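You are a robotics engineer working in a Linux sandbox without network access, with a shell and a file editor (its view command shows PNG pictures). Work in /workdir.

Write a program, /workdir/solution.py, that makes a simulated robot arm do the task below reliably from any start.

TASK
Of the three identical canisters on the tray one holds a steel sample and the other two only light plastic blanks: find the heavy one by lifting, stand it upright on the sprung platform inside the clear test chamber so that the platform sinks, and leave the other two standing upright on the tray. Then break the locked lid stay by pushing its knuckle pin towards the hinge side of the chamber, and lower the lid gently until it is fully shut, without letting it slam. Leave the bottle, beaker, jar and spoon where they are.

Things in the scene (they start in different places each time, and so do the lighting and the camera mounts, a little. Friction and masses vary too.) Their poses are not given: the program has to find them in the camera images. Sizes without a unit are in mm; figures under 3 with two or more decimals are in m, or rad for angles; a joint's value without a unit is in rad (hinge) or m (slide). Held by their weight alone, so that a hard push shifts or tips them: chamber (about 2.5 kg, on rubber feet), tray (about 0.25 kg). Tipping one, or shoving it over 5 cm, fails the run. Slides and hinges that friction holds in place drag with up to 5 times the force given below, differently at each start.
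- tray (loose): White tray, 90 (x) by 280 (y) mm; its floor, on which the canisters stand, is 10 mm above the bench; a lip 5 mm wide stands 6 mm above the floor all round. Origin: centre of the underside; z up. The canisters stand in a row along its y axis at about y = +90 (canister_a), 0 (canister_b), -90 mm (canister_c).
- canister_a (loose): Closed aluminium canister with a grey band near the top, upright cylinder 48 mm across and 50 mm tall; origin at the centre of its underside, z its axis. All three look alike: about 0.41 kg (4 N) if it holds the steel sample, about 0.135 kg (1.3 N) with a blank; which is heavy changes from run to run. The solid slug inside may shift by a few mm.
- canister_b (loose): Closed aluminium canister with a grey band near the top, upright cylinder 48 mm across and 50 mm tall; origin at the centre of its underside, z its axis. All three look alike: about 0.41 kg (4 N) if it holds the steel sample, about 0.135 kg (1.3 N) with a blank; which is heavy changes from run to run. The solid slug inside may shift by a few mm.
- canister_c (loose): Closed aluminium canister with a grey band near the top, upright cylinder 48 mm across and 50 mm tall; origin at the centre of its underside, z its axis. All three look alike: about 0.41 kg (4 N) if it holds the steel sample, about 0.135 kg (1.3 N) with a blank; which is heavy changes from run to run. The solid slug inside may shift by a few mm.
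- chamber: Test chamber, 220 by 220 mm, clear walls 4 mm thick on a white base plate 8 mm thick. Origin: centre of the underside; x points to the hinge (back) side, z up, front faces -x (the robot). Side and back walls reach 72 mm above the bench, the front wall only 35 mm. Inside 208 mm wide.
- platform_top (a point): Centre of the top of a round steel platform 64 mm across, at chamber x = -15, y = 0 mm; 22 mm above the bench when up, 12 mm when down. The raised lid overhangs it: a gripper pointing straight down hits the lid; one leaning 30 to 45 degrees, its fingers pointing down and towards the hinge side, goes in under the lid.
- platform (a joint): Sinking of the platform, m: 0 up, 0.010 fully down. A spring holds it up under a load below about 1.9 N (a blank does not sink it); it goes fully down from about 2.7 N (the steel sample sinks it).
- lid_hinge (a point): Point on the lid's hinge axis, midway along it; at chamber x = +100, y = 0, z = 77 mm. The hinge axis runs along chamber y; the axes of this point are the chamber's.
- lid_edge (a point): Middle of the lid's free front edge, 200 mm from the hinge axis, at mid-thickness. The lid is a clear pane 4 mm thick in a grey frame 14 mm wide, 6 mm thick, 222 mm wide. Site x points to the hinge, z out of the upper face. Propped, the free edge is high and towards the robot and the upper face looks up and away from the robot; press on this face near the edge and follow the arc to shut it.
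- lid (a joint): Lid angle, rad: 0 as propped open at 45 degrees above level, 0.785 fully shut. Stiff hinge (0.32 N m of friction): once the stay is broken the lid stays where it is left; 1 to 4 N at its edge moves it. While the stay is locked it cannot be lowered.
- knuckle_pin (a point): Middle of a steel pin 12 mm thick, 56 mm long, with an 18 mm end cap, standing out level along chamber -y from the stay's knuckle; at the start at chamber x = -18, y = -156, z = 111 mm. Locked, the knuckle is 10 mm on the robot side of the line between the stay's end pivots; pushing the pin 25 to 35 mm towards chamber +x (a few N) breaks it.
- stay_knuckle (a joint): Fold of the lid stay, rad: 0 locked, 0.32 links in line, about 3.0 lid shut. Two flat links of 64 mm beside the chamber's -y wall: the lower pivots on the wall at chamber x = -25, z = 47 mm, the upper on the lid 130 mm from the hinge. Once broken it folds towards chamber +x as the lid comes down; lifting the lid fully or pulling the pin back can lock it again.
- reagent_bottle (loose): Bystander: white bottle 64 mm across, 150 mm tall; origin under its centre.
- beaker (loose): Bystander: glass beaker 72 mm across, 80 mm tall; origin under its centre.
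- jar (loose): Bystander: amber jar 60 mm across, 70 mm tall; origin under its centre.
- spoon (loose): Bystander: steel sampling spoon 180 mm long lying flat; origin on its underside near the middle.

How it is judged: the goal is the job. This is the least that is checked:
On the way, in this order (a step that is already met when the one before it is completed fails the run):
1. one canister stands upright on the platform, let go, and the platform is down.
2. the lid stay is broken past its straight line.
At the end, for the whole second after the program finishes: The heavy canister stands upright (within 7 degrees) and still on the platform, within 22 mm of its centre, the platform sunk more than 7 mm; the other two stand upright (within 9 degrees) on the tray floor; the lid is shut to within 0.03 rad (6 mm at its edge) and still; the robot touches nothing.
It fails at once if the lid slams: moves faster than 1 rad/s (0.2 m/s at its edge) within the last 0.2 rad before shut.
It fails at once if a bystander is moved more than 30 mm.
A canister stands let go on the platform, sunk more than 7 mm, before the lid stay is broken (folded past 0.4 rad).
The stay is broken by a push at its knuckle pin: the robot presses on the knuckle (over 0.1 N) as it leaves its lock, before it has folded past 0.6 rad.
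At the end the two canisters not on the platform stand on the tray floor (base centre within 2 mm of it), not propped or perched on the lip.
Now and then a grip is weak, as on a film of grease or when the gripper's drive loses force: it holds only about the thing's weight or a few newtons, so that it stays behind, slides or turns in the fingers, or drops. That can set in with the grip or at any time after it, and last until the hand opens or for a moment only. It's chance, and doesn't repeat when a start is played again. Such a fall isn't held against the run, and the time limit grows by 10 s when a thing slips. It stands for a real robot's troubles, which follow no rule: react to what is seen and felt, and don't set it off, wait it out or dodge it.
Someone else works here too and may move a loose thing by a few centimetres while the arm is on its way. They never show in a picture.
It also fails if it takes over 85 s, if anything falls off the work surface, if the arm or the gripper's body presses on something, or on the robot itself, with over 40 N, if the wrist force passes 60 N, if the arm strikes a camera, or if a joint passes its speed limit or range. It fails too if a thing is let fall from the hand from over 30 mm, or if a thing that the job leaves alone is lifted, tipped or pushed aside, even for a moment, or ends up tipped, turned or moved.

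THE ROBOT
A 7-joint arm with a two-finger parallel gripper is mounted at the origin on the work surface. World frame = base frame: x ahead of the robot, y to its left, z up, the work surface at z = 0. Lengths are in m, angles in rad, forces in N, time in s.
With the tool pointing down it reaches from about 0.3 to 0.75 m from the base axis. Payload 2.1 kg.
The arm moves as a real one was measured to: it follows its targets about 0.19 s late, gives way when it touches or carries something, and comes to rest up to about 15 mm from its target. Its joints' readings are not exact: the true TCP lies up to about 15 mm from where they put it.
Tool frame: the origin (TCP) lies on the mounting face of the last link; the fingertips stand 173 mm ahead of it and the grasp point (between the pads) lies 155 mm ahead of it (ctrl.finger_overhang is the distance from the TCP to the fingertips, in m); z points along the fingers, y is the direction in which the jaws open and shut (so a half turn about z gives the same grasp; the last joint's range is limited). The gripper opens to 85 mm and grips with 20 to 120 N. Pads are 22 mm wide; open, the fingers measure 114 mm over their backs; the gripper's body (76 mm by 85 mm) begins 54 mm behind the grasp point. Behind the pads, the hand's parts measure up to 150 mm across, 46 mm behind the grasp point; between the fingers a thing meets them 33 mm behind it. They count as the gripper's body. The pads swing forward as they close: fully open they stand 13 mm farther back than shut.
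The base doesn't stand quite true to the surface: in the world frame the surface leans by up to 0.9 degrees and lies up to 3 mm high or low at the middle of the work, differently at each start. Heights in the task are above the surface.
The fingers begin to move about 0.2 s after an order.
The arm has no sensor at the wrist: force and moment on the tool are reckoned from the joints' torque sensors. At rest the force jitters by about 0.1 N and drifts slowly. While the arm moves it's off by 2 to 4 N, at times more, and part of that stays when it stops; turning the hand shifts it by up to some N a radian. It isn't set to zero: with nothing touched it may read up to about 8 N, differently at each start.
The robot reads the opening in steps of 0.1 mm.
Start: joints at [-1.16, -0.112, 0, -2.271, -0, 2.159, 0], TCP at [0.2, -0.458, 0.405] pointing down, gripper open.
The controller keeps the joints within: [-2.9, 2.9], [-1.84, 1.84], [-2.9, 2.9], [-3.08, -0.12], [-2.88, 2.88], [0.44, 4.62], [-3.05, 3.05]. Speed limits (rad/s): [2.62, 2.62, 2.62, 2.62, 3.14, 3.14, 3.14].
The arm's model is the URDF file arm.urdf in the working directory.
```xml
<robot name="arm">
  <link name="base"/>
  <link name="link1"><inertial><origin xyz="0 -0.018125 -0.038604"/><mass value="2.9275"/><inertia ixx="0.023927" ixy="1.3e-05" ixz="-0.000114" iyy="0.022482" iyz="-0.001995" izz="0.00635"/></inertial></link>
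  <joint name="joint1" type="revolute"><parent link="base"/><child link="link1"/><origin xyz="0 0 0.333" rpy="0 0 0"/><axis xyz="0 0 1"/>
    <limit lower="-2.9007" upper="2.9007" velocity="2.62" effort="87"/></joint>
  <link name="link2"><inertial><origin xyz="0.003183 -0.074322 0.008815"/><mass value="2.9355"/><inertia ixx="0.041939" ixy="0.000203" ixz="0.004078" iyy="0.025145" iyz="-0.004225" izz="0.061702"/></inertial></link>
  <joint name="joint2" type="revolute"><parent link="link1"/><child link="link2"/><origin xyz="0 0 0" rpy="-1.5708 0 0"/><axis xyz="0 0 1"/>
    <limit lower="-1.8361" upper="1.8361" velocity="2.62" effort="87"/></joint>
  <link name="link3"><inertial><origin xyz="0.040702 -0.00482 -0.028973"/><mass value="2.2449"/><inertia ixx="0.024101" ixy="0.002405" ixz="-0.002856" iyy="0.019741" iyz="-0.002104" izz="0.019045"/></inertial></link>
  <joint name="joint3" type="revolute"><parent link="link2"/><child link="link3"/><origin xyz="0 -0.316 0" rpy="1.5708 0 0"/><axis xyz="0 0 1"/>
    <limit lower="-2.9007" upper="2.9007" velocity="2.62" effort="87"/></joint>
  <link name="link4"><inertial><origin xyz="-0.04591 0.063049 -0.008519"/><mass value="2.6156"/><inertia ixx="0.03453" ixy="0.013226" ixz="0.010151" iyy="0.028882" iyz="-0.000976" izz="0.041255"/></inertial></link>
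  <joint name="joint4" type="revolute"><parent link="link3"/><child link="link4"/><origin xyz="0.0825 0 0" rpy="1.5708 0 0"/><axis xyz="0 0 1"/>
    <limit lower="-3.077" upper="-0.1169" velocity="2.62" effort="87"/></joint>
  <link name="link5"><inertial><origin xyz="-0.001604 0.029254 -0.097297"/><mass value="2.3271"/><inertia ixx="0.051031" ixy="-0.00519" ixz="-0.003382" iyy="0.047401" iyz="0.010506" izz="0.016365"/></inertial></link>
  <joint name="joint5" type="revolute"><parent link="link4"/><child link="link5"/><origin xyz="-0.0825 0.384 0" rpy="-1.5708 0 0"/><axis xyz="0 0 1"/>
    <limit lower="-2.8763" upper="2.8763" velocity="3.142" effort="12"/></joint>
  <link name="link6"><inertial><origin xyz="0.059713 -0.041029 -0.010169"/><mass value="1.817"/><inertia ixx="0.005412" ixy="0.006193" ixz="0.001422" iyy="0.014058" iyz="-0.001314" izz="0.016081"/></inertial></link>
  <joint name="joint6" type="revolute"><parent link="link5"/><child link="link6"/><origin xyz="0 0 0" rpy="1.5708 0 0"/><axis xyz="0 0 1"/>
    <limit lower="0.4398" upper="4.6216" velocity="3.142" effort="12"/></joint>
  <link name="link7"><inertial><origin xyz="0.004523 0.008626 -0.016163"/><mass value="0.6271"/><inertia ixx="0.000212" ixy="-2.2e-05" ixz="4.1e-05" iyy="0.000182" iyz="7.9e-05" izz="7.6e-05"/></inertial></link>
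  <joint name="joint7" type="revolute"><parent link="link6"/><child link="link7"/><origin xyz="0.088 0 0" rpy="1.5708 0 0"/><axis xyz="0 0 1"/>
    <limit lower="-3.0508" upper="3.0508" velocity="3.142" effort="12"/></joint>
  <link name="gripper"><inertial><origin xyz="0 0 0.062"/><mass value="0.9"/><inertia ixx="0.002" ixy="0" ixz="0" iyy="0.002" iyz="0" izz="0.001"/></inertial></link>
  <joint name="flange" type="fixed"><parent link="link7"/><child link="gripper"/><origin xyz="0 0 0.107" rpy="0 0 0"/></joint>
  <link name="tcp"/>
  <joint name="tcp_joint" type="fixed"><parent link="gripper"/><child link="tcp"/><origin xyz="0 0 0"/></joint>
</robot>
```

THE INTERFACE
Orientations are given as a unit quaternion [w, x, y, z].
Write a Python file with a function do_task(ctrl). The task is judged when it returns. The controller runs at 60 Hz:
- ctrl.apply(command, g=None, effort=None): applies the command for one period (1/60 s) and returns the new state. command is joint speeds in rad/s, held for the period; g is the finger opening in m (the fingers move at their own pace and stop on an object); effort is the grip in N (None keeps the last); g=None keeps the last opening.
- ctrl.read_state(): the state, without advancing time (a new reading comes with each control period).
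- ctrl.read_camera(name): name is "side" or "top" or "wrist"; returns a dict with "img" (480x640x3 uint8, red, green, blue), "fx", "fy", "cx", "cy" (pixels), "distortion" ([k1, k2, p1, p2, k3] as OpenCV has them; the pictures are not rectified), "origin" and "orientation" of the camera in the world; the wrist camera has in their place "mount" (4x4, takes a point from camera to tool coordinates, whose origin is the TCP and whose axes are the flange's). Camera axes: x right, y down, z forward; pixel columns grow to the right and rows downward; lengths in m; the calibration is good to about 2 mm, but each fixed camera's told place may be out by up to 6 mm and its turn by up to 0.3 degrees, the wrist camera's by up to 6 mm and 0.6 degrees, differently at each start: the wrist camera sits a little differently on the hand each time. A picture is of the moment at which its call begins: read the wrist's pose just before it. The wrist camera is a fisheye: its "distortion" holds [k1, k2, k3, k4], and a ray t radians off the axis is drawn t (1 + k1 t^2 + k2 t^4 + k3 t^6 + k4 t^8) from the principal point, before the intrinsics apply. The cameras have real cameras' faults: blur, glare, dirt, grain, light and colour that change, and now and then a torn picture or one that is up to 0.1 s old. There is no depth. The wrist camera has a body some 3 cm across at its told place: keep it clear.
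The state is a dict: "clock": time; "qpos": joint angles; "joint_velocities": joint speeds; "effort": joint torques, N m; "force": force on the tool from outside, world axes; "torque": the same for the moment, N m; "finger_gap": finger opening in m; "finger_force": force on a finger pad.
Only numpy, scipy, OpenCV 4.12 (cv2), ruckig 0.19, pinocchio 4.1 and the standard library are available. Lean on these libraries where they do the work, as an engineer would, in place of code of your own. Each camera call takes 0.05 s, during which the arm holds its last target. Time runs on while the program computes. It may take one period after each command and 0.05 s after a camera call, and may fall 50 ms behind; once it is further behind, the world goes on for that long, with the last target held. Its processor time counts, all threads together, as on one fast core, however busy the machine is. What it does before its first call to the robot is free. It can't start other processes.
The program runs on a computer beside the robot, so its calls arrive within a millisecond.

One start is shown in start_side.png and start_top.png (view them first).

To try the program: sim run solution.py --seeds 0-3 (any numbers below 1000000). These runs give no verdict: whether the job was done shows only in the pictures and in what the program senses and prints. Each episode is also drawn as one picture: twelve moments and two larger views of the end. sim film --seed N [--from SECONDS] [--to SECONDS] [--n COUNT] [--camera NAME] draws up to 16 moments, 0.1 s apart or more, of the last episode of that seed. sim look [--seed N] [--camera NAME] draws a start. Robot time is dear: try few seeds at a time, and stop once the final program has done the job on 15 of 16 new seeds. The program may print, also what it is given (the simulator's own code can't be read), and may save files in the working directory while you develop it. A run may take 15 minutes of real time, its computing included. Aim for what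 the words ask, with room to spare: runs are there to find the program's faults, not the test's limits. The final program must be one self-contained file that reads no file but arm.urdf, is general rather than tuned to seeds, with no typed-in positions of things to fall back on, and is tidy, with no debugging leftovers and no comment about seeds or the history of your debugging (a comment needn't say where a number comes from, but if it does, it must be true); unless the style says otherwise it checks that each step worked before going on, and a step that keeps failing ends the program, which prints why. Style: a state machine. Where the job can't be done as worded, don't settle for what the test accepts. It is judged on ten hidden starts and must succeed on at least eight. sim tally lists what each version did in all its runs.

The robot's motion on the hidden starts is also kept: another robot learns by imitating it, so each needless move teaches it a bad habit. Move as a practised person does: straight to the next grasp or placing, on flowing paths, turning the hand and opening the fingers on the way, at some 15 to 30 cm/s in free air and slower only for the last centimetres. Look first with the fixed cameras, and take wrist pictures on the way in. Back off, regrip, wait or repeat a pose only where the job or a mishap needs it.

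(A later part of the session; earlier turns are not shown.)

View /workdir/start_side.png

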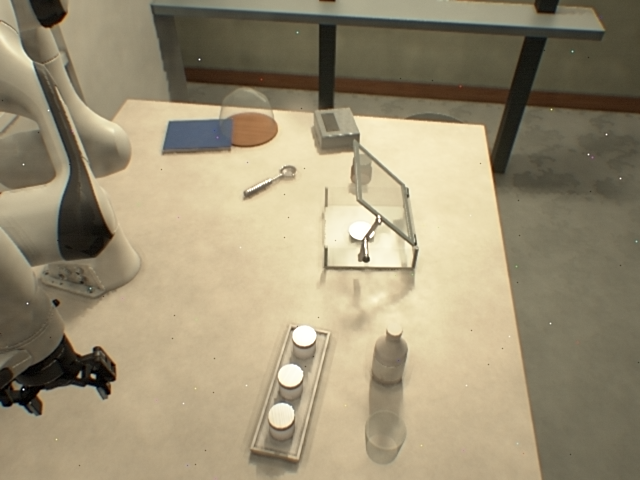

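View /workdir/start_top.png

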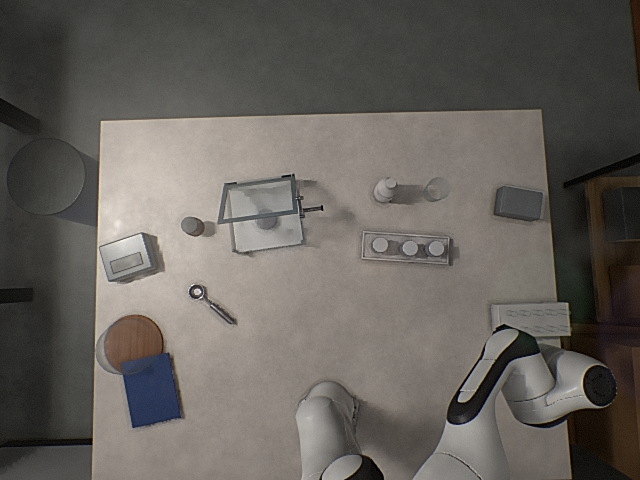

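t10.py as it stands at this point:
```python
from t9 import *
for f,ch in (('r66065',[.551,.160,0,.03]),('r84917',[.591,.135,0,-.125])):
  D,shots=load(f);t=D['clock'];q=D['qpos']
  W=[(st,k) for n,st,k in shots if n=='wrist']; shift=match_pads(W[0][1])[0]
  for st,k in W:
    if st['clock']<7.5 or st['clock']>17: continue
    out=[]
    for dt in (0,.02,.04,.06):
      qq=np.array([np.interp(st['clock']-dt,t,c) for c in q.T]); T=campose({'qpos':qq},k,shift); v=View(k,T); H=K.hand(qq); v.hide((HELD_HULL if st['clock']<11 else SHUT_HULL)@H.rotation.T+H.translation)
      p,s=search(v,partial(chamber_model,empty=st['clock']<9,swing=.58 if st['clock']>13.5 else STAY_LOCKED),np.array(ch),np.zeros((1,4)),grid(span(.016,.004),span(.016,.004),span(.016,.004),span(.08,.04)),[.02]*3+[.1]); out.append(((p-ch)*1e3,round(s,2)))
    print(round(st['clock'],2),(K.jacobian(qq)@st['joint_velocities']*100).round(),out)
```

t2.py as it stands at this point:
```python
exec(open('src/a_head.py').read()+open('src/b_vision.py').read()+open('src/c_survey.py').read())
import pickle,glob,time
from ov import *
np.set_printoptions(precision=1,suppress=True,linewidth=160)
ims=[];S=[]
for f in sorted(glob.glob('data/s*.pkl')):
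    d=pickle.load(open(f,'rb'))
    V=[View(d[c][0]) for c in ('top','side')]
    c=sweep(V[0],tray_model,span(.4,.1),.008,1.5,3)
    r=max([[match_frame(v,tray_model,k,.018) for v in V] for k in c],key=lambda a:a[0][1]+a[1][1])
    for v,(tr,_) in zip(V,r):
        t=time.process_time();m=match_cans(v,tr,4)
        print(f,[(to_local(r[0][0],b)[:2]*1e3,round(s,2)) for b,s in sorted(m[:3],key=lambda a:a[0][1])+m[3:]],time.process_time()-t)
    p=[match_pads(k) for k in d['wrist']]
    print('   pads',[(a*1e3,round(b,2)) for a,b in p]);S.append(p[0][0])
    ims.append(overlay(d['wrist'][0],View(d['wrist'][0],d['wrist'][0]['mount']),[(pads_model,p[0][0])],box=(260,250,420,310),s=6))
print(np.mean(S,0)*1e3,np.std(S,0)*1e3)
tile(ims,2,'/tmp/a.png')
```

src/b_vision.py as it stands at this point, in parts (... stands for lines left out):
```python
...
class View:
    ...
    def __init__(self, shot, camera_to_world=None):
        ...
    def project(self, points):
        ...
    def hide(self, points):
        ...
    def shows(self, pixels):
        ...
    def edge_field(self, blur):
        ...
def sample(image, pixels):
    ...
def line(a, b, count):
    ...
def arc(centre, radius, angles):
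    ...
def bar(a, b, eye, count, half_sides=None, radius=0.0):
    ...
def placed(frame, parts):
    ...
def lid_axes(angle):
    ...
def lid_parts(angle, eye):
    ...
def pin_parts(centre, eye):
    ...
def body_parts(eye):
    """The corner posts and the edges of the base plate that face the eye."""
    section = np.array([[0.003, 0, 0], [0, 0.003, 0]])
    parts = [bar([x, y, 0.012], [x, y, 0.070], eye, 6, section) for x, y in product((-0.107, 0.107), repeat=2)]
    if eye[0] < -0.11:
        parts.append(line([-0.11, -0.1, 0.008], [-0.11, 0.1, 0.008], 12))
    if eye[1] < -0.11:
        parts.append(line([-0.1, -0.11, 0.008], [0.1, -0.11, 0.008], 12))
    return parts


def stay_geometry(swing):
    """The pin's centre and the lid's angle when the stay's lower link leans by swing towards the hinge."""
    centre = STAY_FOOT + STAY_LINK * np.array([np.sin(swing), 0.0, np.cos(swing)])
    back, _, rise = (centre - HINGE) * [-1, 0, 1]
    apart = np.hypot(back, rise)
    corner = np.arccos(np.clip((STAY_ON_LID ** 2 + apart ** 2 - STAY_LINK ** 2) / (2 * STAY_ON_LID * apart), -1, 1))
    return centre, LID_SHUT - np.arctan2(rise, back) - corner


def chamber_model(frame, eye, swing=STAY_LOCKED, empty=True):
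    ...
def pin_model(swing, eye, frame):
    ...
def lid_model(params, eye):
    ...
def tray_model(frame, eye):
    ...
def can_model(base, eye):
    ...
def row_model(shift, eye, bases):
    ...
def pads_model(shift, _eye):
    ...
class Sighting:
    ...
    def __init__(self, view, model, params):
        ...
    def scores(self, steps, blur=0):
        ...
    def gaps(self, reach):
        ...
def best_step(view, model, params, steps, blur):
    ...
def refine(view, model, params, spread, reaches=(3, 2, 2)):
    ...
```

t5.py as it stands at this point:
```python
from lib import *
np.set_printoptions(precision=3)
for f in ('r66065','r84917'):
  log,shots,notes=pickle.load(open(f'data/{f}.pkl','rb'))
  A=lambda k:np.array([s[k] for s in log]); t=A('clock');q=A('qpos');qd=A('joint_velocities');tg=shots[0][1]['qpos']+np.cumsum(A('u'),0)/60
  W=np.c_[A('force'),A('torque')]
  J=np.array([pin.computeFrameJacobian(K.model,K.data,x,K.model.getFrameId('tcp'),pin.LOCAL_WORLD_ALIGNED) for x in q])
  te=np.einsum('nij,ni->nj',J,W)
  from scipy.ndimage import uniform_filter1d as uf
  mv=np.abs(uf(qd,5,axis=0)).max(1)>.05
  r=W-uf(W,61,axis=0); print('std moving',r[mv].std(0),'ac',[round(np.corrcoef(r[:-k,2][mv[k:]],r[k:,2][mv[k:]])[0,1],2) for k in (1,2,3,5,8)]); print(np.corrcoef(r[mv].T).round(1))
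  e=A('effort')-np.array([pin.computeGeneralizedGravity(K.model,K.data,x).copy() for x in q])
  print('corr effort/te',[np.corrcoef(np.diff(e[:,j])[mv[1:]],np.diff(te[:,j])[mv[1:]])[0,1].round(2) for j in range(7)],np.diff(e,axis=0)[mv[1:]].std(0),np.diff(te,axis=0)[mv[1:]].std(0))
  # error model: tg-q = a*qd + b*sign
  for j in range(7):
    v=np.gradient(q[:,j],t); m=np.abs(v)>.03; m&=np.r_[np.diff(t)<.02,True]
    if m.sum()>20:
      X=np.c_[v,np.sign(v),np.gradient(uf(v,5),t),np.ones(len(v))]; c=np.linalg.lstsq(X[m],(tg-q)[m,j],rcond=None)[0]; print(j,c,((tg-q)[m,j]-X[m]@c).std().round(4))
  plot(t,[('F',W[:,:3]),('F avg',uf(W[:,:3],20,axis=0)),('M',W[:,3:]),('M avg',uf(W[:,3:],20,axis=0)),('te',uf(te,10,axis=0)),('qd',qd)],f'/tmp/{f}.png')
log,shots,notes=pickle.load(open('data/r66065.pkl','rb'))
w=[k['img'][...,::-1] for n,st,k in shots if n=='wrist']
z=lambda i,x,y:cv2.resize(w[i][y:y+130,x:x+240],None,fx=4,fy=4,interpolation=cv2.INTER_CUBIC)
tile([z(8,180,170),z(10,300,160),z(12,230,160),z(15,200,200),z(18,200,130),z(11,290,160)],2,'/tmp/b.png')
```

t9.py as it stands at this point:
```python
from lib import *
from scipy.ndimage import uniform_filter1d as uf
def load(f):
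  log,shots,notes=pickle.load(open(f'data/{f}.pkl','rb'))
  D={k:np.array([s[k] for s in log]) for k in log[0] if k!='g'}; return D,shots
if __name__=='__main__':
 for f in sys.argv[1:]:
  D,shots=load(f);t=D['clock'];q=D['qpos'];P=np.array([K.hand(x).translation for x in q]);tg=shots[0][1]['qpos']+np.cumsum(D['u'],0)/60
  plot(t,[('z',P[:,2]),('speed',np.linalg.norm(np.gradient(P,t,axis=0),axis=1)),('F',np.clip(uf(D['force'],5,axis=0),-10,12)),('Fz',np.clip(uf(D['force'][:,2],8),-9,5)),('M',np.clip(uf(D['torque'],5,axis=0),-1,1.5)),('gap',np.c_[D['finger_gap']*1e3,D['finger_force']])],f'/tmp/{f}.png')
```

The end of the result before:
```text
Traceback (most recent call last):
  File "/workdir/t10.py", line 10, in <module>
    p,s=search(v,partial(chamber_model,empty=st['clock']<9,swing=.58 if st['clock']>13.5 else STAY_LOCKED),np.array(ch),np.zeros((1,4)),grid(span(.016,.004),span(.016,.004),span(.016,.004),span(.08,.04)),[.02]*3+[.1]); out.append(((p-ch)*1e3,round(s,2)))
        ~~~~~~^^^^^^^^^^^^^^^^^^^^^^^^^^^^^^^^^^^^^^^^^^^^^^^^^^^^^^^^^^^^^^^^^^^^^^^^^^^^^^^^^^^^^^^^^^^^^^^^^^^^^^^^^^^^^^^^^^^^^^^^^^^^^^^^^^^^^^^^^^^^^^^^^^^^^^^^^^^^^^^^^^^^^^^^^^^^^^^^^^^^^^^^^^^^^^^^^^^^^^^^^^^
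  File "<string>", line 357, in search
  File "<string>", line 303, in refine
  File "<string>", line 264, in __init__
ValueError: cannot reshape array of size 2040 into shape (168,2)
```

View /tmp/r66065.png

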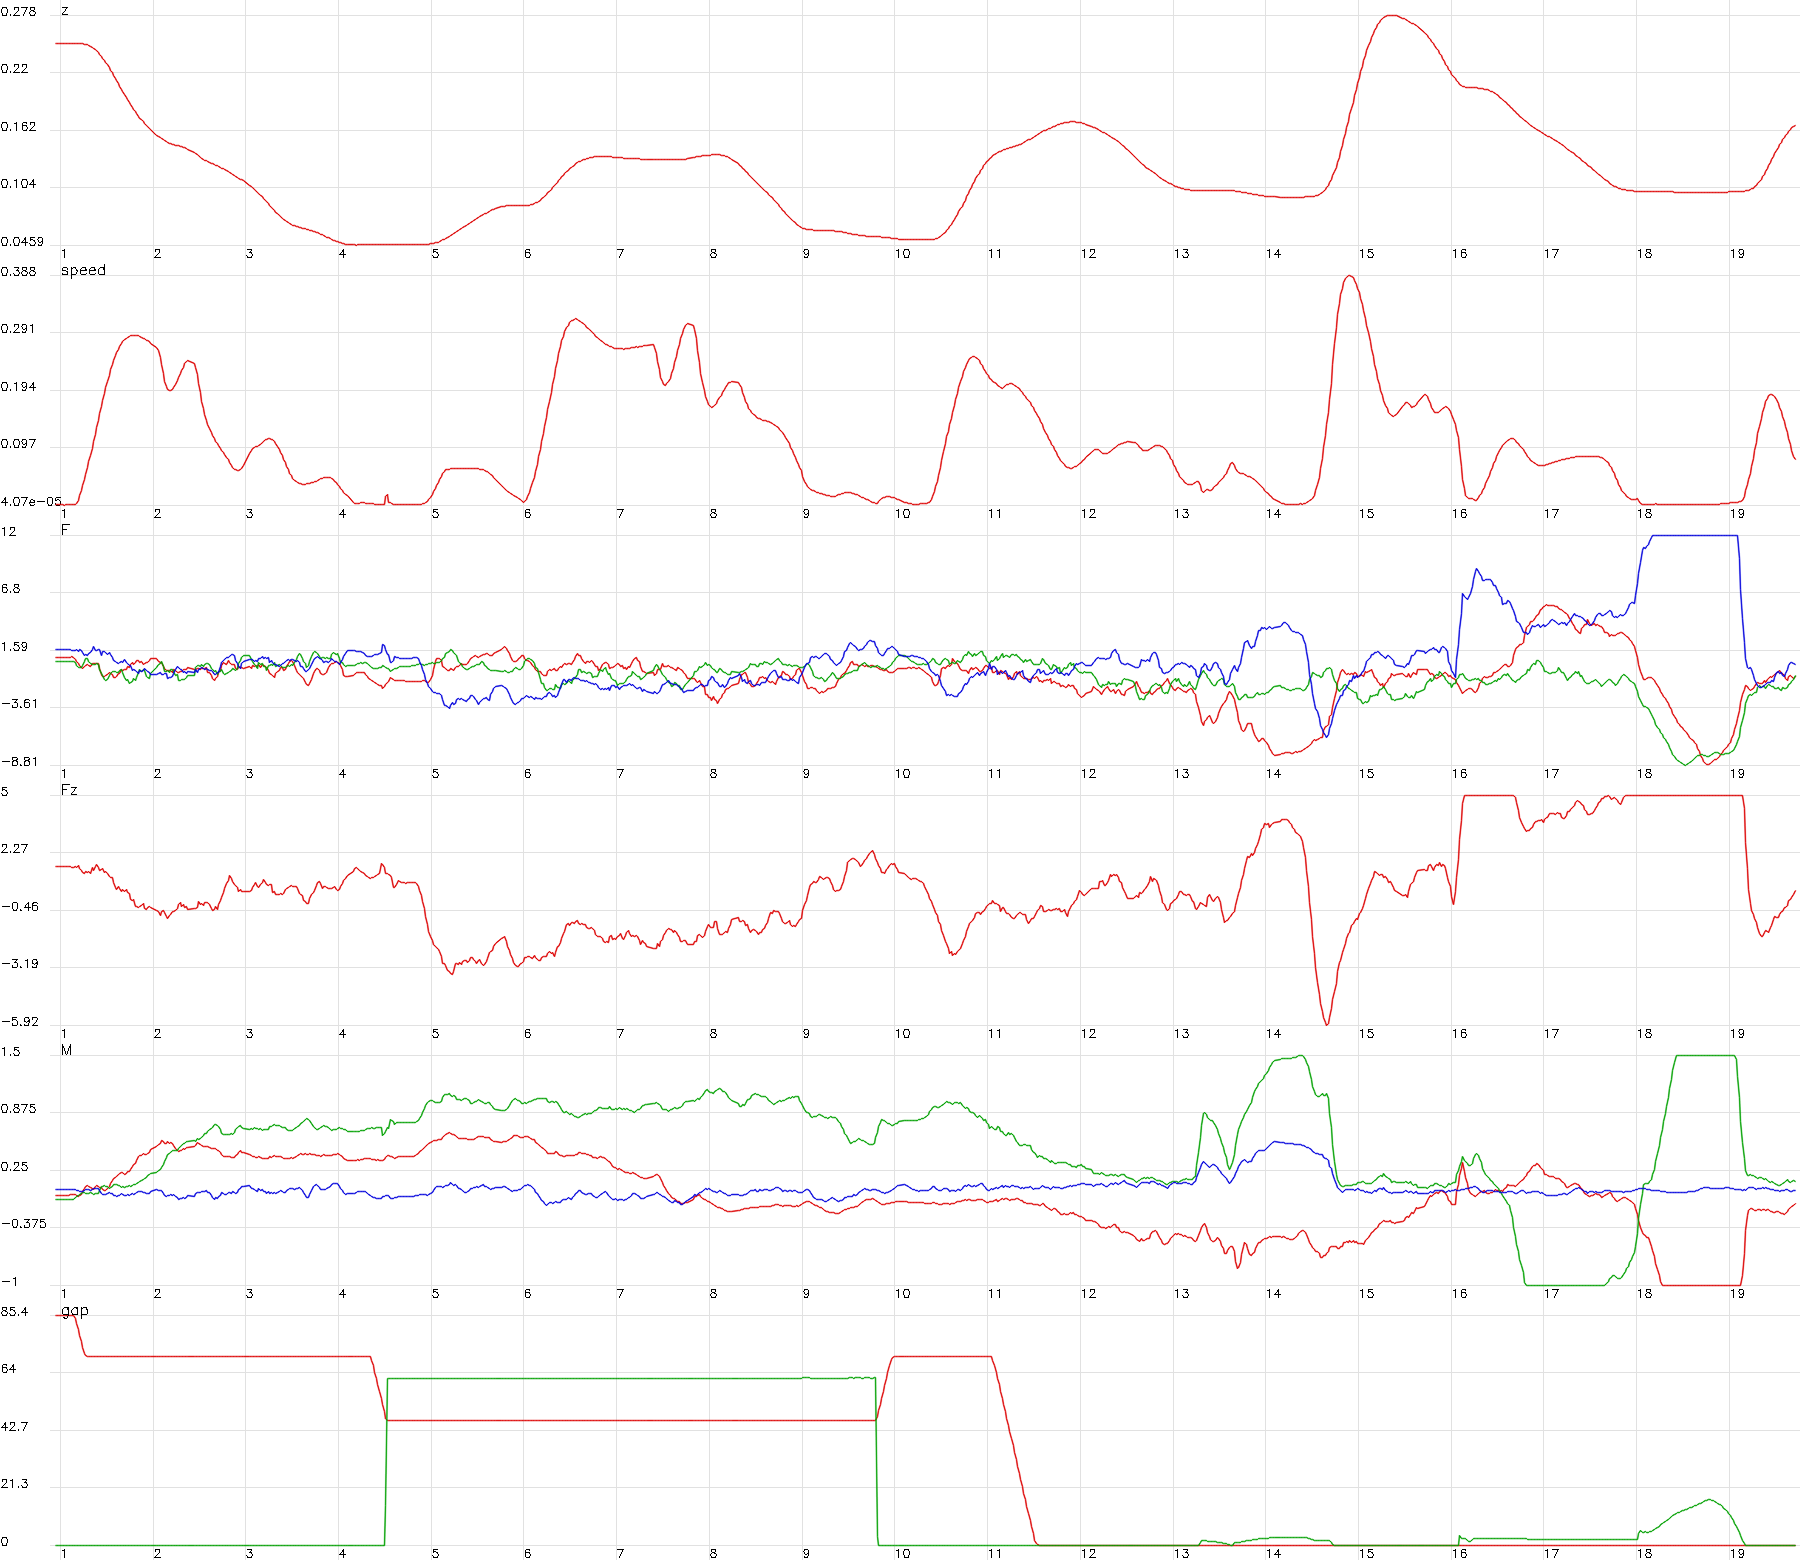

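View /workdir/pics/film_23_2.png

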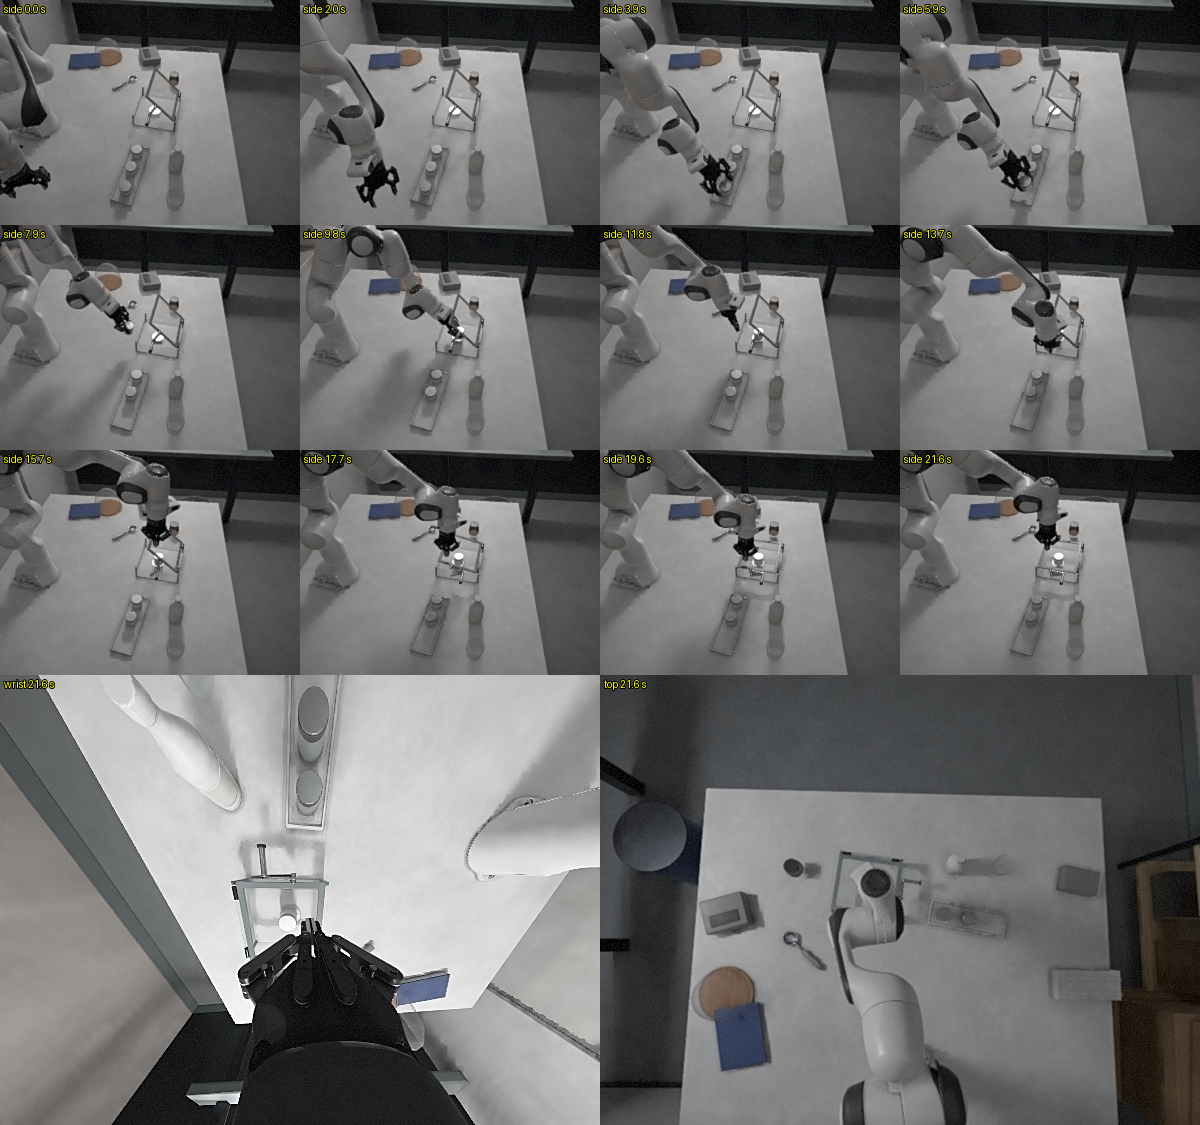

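```bash
cd /workdir; python3 - <<'E'
s=open('src/b_vision.py').read()
a=s.index("    if eye[0] < -0.11:");b=s.index("def stay_geometry")
s=s[:a]+'''    return parts + [line([-0.11, -0.1, 0.008], [-0.11, 0.1, 0.008], 12),
                    line([-0.1, -0.11, 0.008], [0.1, -0.11, 0.008], 12)]


'''+s[b:]
s=s.replace("the edges of the base plate that face the eye","the base plate's front and stay-side edges")
open('src/b_vision.py','w').write(s)
E
python3 t10.py | sed 's/array//g'
cat > t11.py <<'E'
from t9 import *
np.set_printoptions(precision=2)
for f,segs in (('r66065',[(1,4.3,0),(5.1,8.8,1.32),(10.2,13.1,0),(14.9,15.9,0)]),('r84917',[(1,4.4,0),(5.2,9,4.02),(10.6,13.4,0),(15.3,16.2,0)])):
  D,shots=load(f);t=D['clock'];q=D['qpos'];qd=uf(D['joint_velocities'],3,axis=0);qdd=np.gradient(uf(qd,5,axis=0),t,axis=0)
  w=np.full(len(t),np.nan)
  for a,b,c in segs: w[(t>a)&(t<b)]=c
  m=~np.isnan(w); w=np.nan_to_num(w)
  J=np.array([pin.computeFrameJacobian(K.model,K.data,x,K.model.getFrameId('tcp'),pin.LOCAL_WORLD_ALIGNED) for x in q]); Jg=np.array([K.jacobian(x) for x in q])
  W=np.c_[D['force'],D['torque']]; te=np.einsum('nij,ni->nj',J,W)
  dyn=np.array([pin.rnea(K.model,K.data,a,b,c).copy() for a,b,c in zip(q,qd,qdd)])
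  fr=D['effort']-dyn+te; err=te+Jg[:,2]*w[:,None]
  plot(t,[(f'j{j+1} err, fric, qd',np.c_[uf(err[:,j],10)*m,uf(fr[:,j],10)*m,qd[:,j]]) for j in (0,1,3,5)],f'/tmp/{f}.png',H=330)
  R=np.array([K.hand(x).rotation for x in q])
  for j in range(7):
    X=np.c_[np.tanh(qd[:,j]/.03),qd[:,j],qdd[:,j],J[:,:3,j],J[:,3:,j],R[:,2,2],np.ones(len(t))]; mm=m&(np.abs(qd[:,j])>.02)
    print(j,np.linalg.lstsq(X[mm],err[mm,j],rcond=1e-3)[0][:3],np.linalg.lstsq(X[mm],fr[mm,j],rcond=1e-3)[0][:3])
E
python3 t11.py
```

View /tmp/r66065.png

```text
7.76 [ -1.  31.   2.   0. -10.  73.] [(([-3.8, -5.2,  4.8,  6.2]), 0.88), (([ -2.2, -13. ,   4.4,  -7.3]), 0.89), (([  4.1, -13.9,  -1.7, -22.9]), 0.89), (([ 11.2, -14. ,  -8.4, -36.5]), 0.83)]
8.24 [ 20.   6.  -5.   2. -12.  -4.] [(([0. , 1.6, 2.4, 6.8]), 0.84), (([-3.9,  0.6,  3.2,  7.3]), 0.84), (([-8. , -0.6,  4. ,  8.8]), 0.84), (([-11.8,  -1.9,   4.6,   9. ]), 0.84)]
10.04 [-0. -0. -1. -0.  1. -0.] [(([-2. , -8.1, -7.6, 10.9]), 0.44), (([ -2.5,   1.8,   2.7, -20.1]), 0.5), (([-2.3,  3.4,  3.5, -6. ]), 0.47), (([-2.2,  3.5,  3.7, -5.5]), 0.47)]
12.06 [  6.  -4.  -3.  14.  -1. 100.] [(([ 0.7, -0.6, -5.2,  3.3]), 0.73), (([  1.8,  -3. ,  -3.8, -13.1]), 0.74), (([  3.6,  -4.8,  -3.7, -32.2]), 0.74), (([  5.5,  -6.6,  -3.9, -52. ]), 0.74)]
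12.51 [ 6. -1. -9. 12. -0. 41.] [(([  0.2,  -0. ,  -1.4, -27.3]), 0.73), (([  0.6,  -0.6,   0.3, -36.5]), 0.72), (([  0.3,  -1.6,   2.6, -44.2]), 0.71), (([  0.9,  -2.1,   3.9, -55.3]), 0.71)]
14.09 [ 1. -0. -1. -3.  1.  1.] [(([-4.4, -2.8, -2.9, 40.6]), 0.78), (([-4.6, -2.9, -2.7, 40.6]), 0.78), (([-4.8, -2.8, -2.5, 40.3]), 0.79), (([-5.1, -2.9, -2.2, 41.5]), 0.78)]
15.41 [ -2.  15.  -3. -19.   8.  -2.] [(([ 1.1, -2.2, -7.8,  0.2]), 0.69), (([ 1.8, -4.3, -7.2, -0.8]), 0.68), (([ 2.5, -6.4, -6.7, -1.9]), 0.67), (([ 3. , -8.5, -5.9, -2.8]), 0.66)]
15.64 [ -2.  16.  -6. -20.   8.  -0.] [(([-5.1, -8.2, 10.8, 39.1]), 0.61), (([ -4.5, -10.5,  11.5,  39.2]), 0.62), (([ -3.8, -12.9,  11.6,  39.6]), 0.62), (([ -2.9, -15.3,  11.1,  40.8]), 0.63)]
7.51 [-2. 29.  1. 13. -2. 34.] [(([-18.1,   9.2,   5.6,  14.8]), 0.73), (([-16.3,   2.4,   5. ,   8.1]), 0.74), (([-15.3,  -4.6,   5.3,   1. ]), 0.75), (([-13.4, -11.3,   4.7,  -5.3]), 0.75)]
7.92 [  1.  24.   3.   0. -38.  43.] [(([-4.9, -3.9,  9.5, -7. ]), 0.86), (([ -5.4,  -9.4,   8.4, -15.7]), 0.86), (([ -5.9, -15. ,   7.2, -24.8]), 0.85), (([ -6.2, -20.4,   5.7, -29.6]), 0.86)]
8.44 [ 25.  -3.  -3.  -9. -11. -15.] [(([ 2. ,  1.5,  3.4, 19.7]), 0.73), (([-2.9,  2.9,  3.6, 21.1]), 0.73), (([-7.7,  4.1,  3.8, 26.2]), 0.73), (([-12.5,   5.1,   4.2,  24.9]), 0.72)]
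10.44 [ 0. -0.  0. -0. -1. -0.] [(([-0.9,  2. ,  3.9,  3.3]), 0.58), (([-0.9,  2. ,  3.9,  3.5]), 0.58), (([-0.9,  2. ,  3.9,  3.3]), 0.58), (([-0.9,  2.1,  3.9,  3.1]), 0.58)]
12.44 [ 5. -5. -3. 13. -3. 96.] [(([ 1.9, -0.9, -2.9,  3. ]), 0.71), (([  3.2,  -3.1,  -2.3, -15.3]), 0.71), (([  4.4,  -5.3,  -1.5, -32.7]), 0.7), (([  5.6,  -7.6,  -0.9, -51. ]), 0.71)]
12.88 [ 4. -3. -5. 11. -6. 39.] [(([-0.9, -2.8,  0.4, -3.4]), 0.76), (([ -0.3,  -3.3,   1.4, -13.5]), 0.76), (([  0.3,  -3.9,   2.4, -22.2]), 0.76), (([  1.3,  -4.3,   3.9, -36.5]), 0.77)]
14.47 [ 1. -0. -0. -3.  1. -1.] [(([-3.1, -4.4, -0.7, 31.5]), 0.87), (([-3.2, -4.2, -0.7, 30.7]), 0.88), (([-3.5, -4.2, -0.5, 30.9]), 0.88), (([-3.7, -4.2, -0.3, 30.6]), 0.88)]
15.79 [ -1.  15.  -4. -18.  10.  -2.] [(([-0.7, -3.7, -6.4, 12.2]), 0.78), (([-0.4, -5.8, -6.6, 13.2]), 0.78), (([ 0.1, -7.9, -6.6, 13.8]), 0.78), (([ 0.6, -9.9, -6.9, 13.6]), 0.77)]
16.02 [  1.  16.  -7. -20.  11.  -0.] [(([-0.9, -3.8, -5.3, 14.3]), 0.72), (([-0.8, -6.2, -4.9, 15.4]), 0.71), (([-1.8, -8.8, -4.2, 23.5]), 0.68), (([ -6.4, -15.7,  10.8,  47.2]), 0.67)]
0 [-0.06 -0.8  -0.24] [ 0.7   0.23 -0.09]
1 [-0.33  0.11 -0.14] [ 0.93  0.06 -0.02]
2 [ 0.22  0.31 -0.09] [ 0.69  0.25 -0.17]
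3 [ 0.09 -0.64 -0.16] [ 0.91 -0.13 -0.02]
4 [-0.09  0.36  0.05] [0.89 0.01 0.13]
5 [ 0.14 -0.18  0.03] [ 0.64 -0.07  0.07]
6 [-0.01  0.04 -0.  ] [0.41 0.   0.04]
0 [ 0.14 -0.83 -0.17] [0.83 0.01 0.05]
1 [-0.36  0.17 -0.23] [ 0.89  0.14 -0.04]
2 [0.15 0.81 0.08] [ 0.76 -0.4  -0.08]
3 [ 0.4  -1.19 -0.05] [ 0.97 -0.18 -0.03]
4 [-0.06  0.32  0.04] [0.85 0.16 0.12]
5 [ 0.17 -0.28  0.01] [ 0.73 -0.2   0.04]
6 [ 0.02  0.01 -0.  ] [0.41 0.02 0.04]
```

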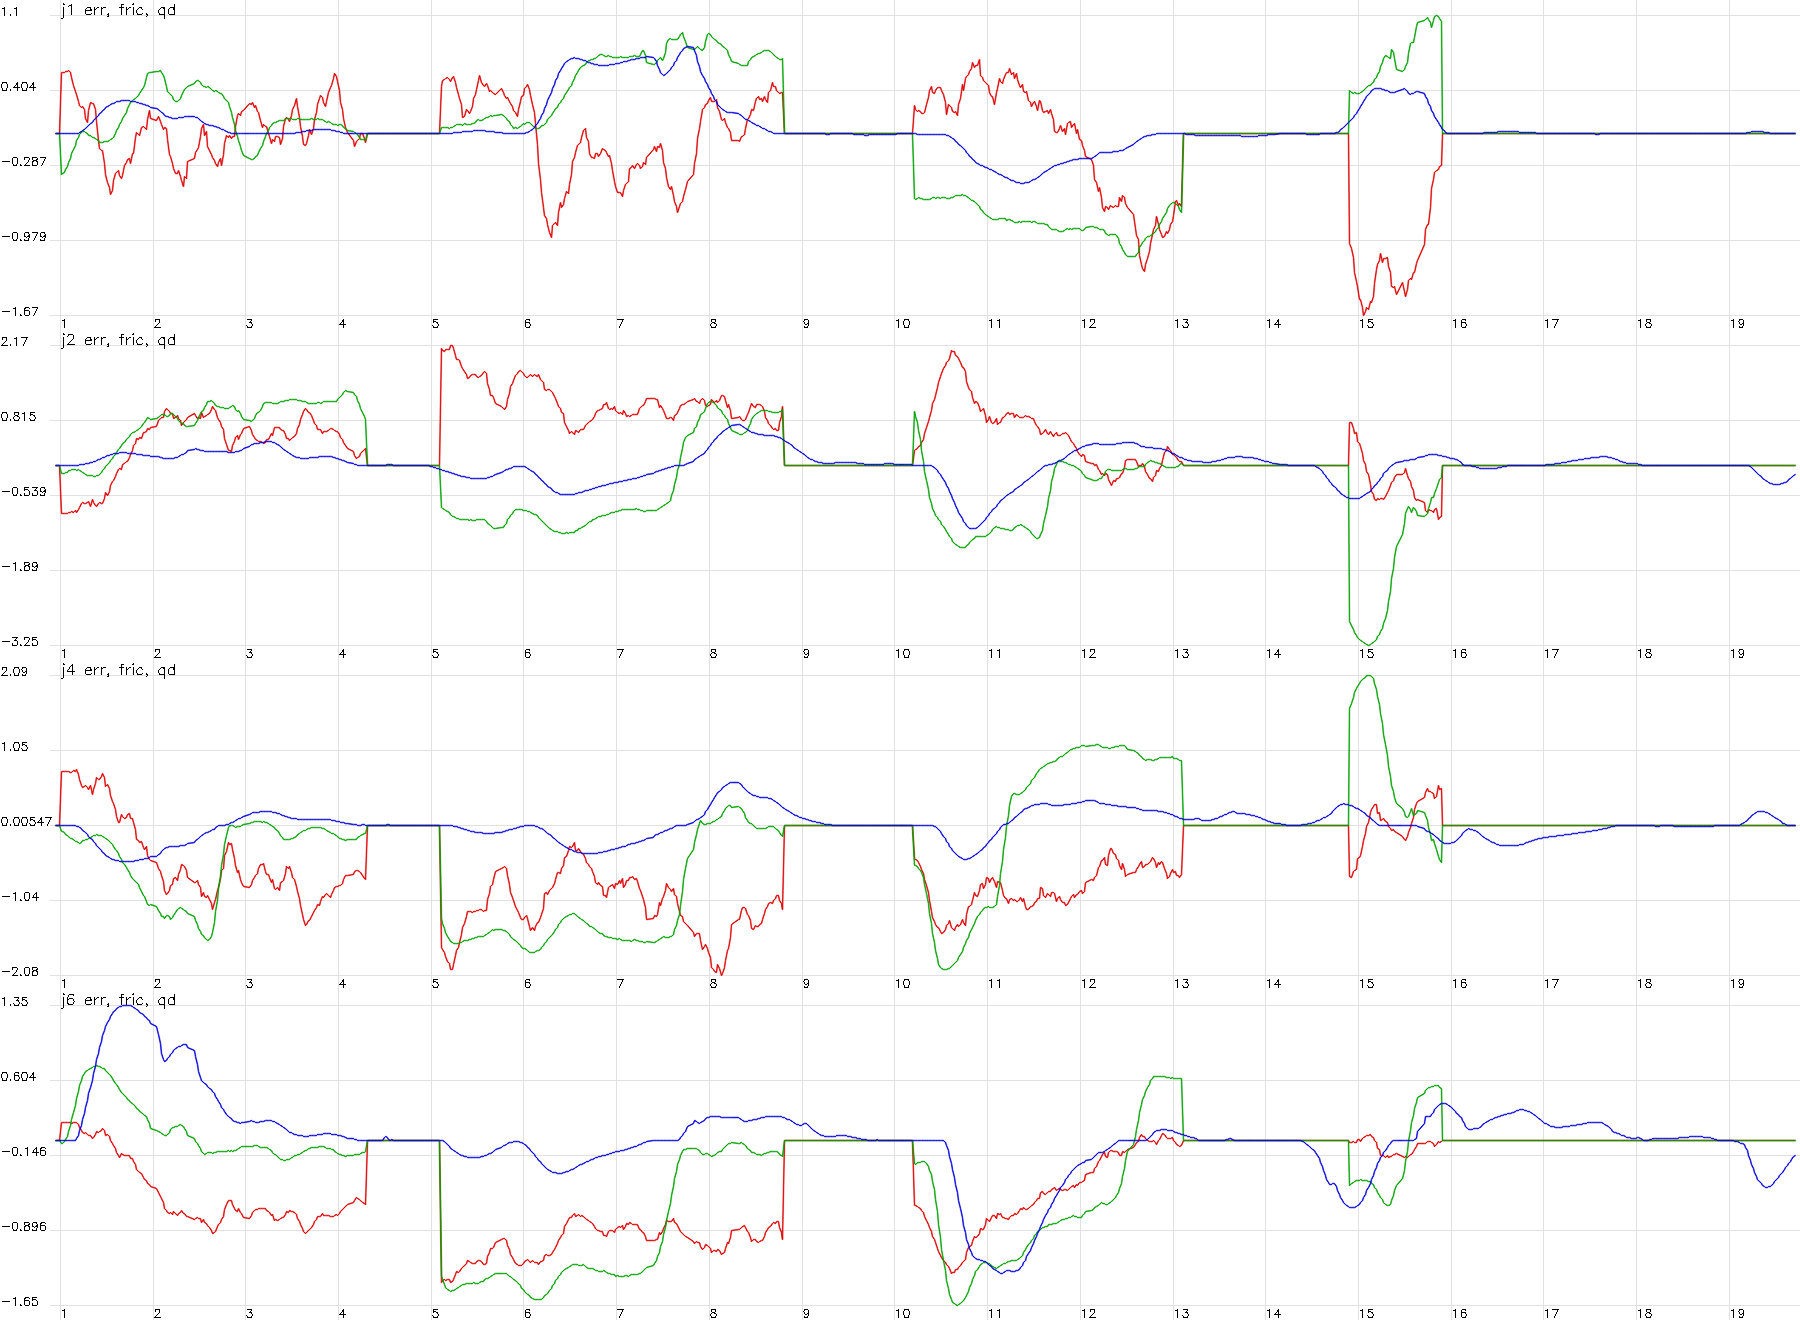

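```bash
cd /workdir; cat > t12.py <<'E'
from t9 import *
np.set_printoptions(precision=2)
for f,segs in (('r66065',[(1,4.3,0),(5.1,8.8,1.32),(10.2,13.1,0),(14.9,15.9,0)]),('r84917',[(1,4.4,0),(5.2,9,4.02),(10.6,13.4,0),(15.3,16.2,0)])):
  D,shots=load(f);t=D['clock'];q=D['qpos'];qd=uf(D['joint_velocities'],3,axis=0)
  w=np.full(len(t),np.nan)
  for a,b,c in segs: w[(t>a)&(t<b)]=c
  m=~np.isnan(w); w=np.nan_to_num(w)
  J=np.array([pin.computeFrameJacobian(K.model,K.data,x,K.model.getFrameId('tcp'),pin.LOCAL_WORLD_ALIGNED) for x in q]); R=np.array([K.hand(x).rotation for x in q])
  v=np.einsum('nij,nj->ni',J,qd); a=np.gradient(uf(v,5,axis=0),t,axis=0)
  F=D['force']+w[:,None]*UP; M=D['torque']+np.cross(.155*R[:,:,2],w[:,None]*UP)
  dyn=np.array([pin.rnea(K.model,K.data,x,0*x,0*x).copy() for x in q])
  Ji=np.array([np.linalg.pinv(j.T) for j in J])
  fw=np.einsum('nij,nj->ni',Ji,np.tanh(qd/.02)*[.8,.9,.75,.9,.85,.7,.4])
  for nm,S in (('cart sign',v[:,:3]/np.sqrt((v[:,:3]**2).sum(1,keepdims=True)+.01**2)),('joint fric',fw[:,:3]),('none',0*v[:,:3])):
   for i in range(3):
    X=np.c_[S[:,i],v[:,i],a[:,i],R[:,:,2],R[:,:2,0],np.ones(len(t))]; c=np.linalg.lstsq(X[m],F[m,i],rcond=None)[0]; print(f,nm,i,c[:3],uf(F[m,i]-X[m]@c,20).std().round(2))
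  left=-R[:,:,1]
  plot(t,[('Fz, Mleft/.096',np.c_[uf(F[:,2],12),-uf((M*left).sum(1),12)/.096+8]*m[:,None]),('vz, az/10',np.c_[v[:,2],a[:,2]/10]),('fw',fw[:,2].clip(-8,8))],f'/tmp/{f}.png',H=330)
cv2.imwrite('/tmp/a.png',np.vstack([cv2.imread(f'/tmp/{f}.png') for f in ('r66065','r84917')]))
E
python3 t12.py
```

View /tmp/a.png

```text
r66065 cart sign 0 [-1.53 -0.13 -1.12] 0.24
r66065 cart sign 1 [-1.24  0.14 -1.45] 0.21
r66065 cart sign 2 [-0.94  0.04 -1.09] 0.32
r66065 joint fric 0 [-0.06 -6.47 -1.38] 0.28
r66065 joint fric 1 [ 0.01 -5.93 -1.23] 0.26
r66065 joint fric 2 [-0.05 -3.49 -1.14] 0.4
r66065 none 0 [ 0.   -7.68 -1.45] 0.33
r66065 none 1 [ 0.   -5.78 -1.22] 0.26
r66065 none 2 [ 0.   -5.04 -1.22] 0.45
r84917 cart sign 0 [-0.64 -2.53 -1.5 ] 0.29
r84917 cart sign 1 [-1.06 -0.23 -1.75] 0.26
r84917 cart sign 2 [-1.09  0.83 -1.29] 0.37
r84917 joint fric 0 [-0.03 -4.88 -1.61] 0.31
r84917 joint fric 1 [ 0.02 -5.64 -1.56] 0.28
r84917 joint fric 2 [-0.04 -3.84 -1.33] 0.46
r84917 none 0 [ 0.   -5.54 -1.61] 0.31
r84917 none 1 [ 0.   -5.31 -1.57] 0.29
r84917 none 2 [ 0.   -5.02 -1.47] 0.5
```

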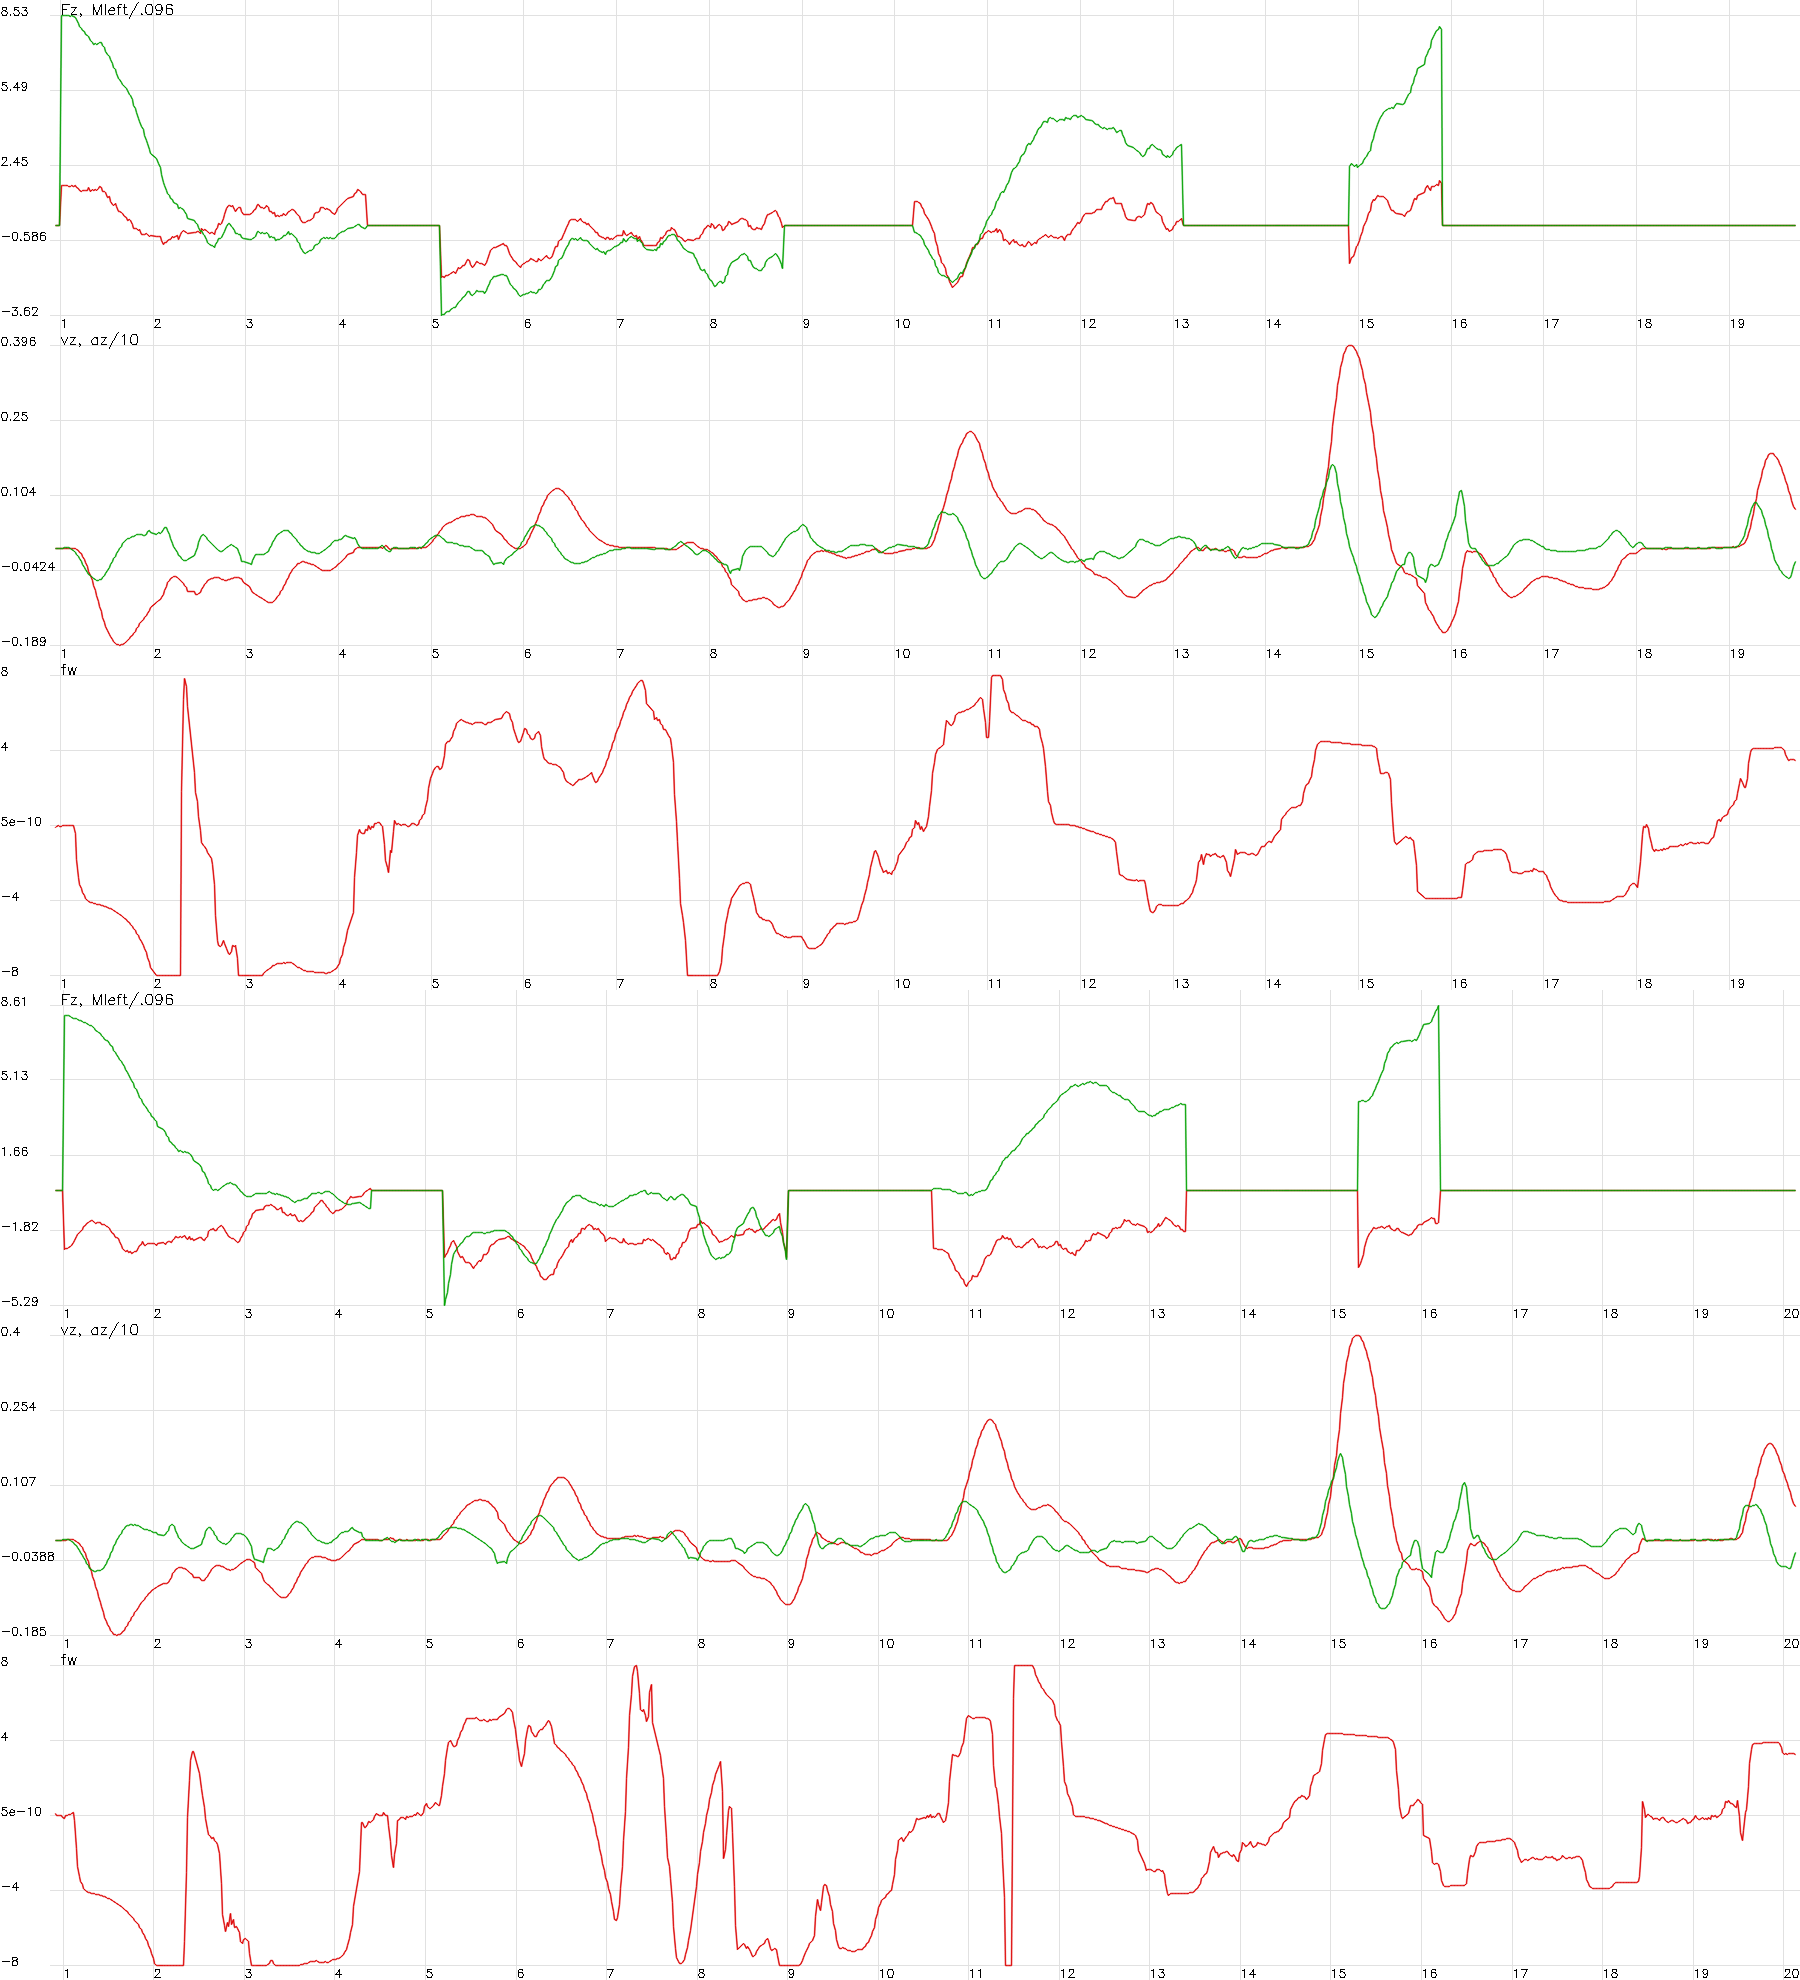

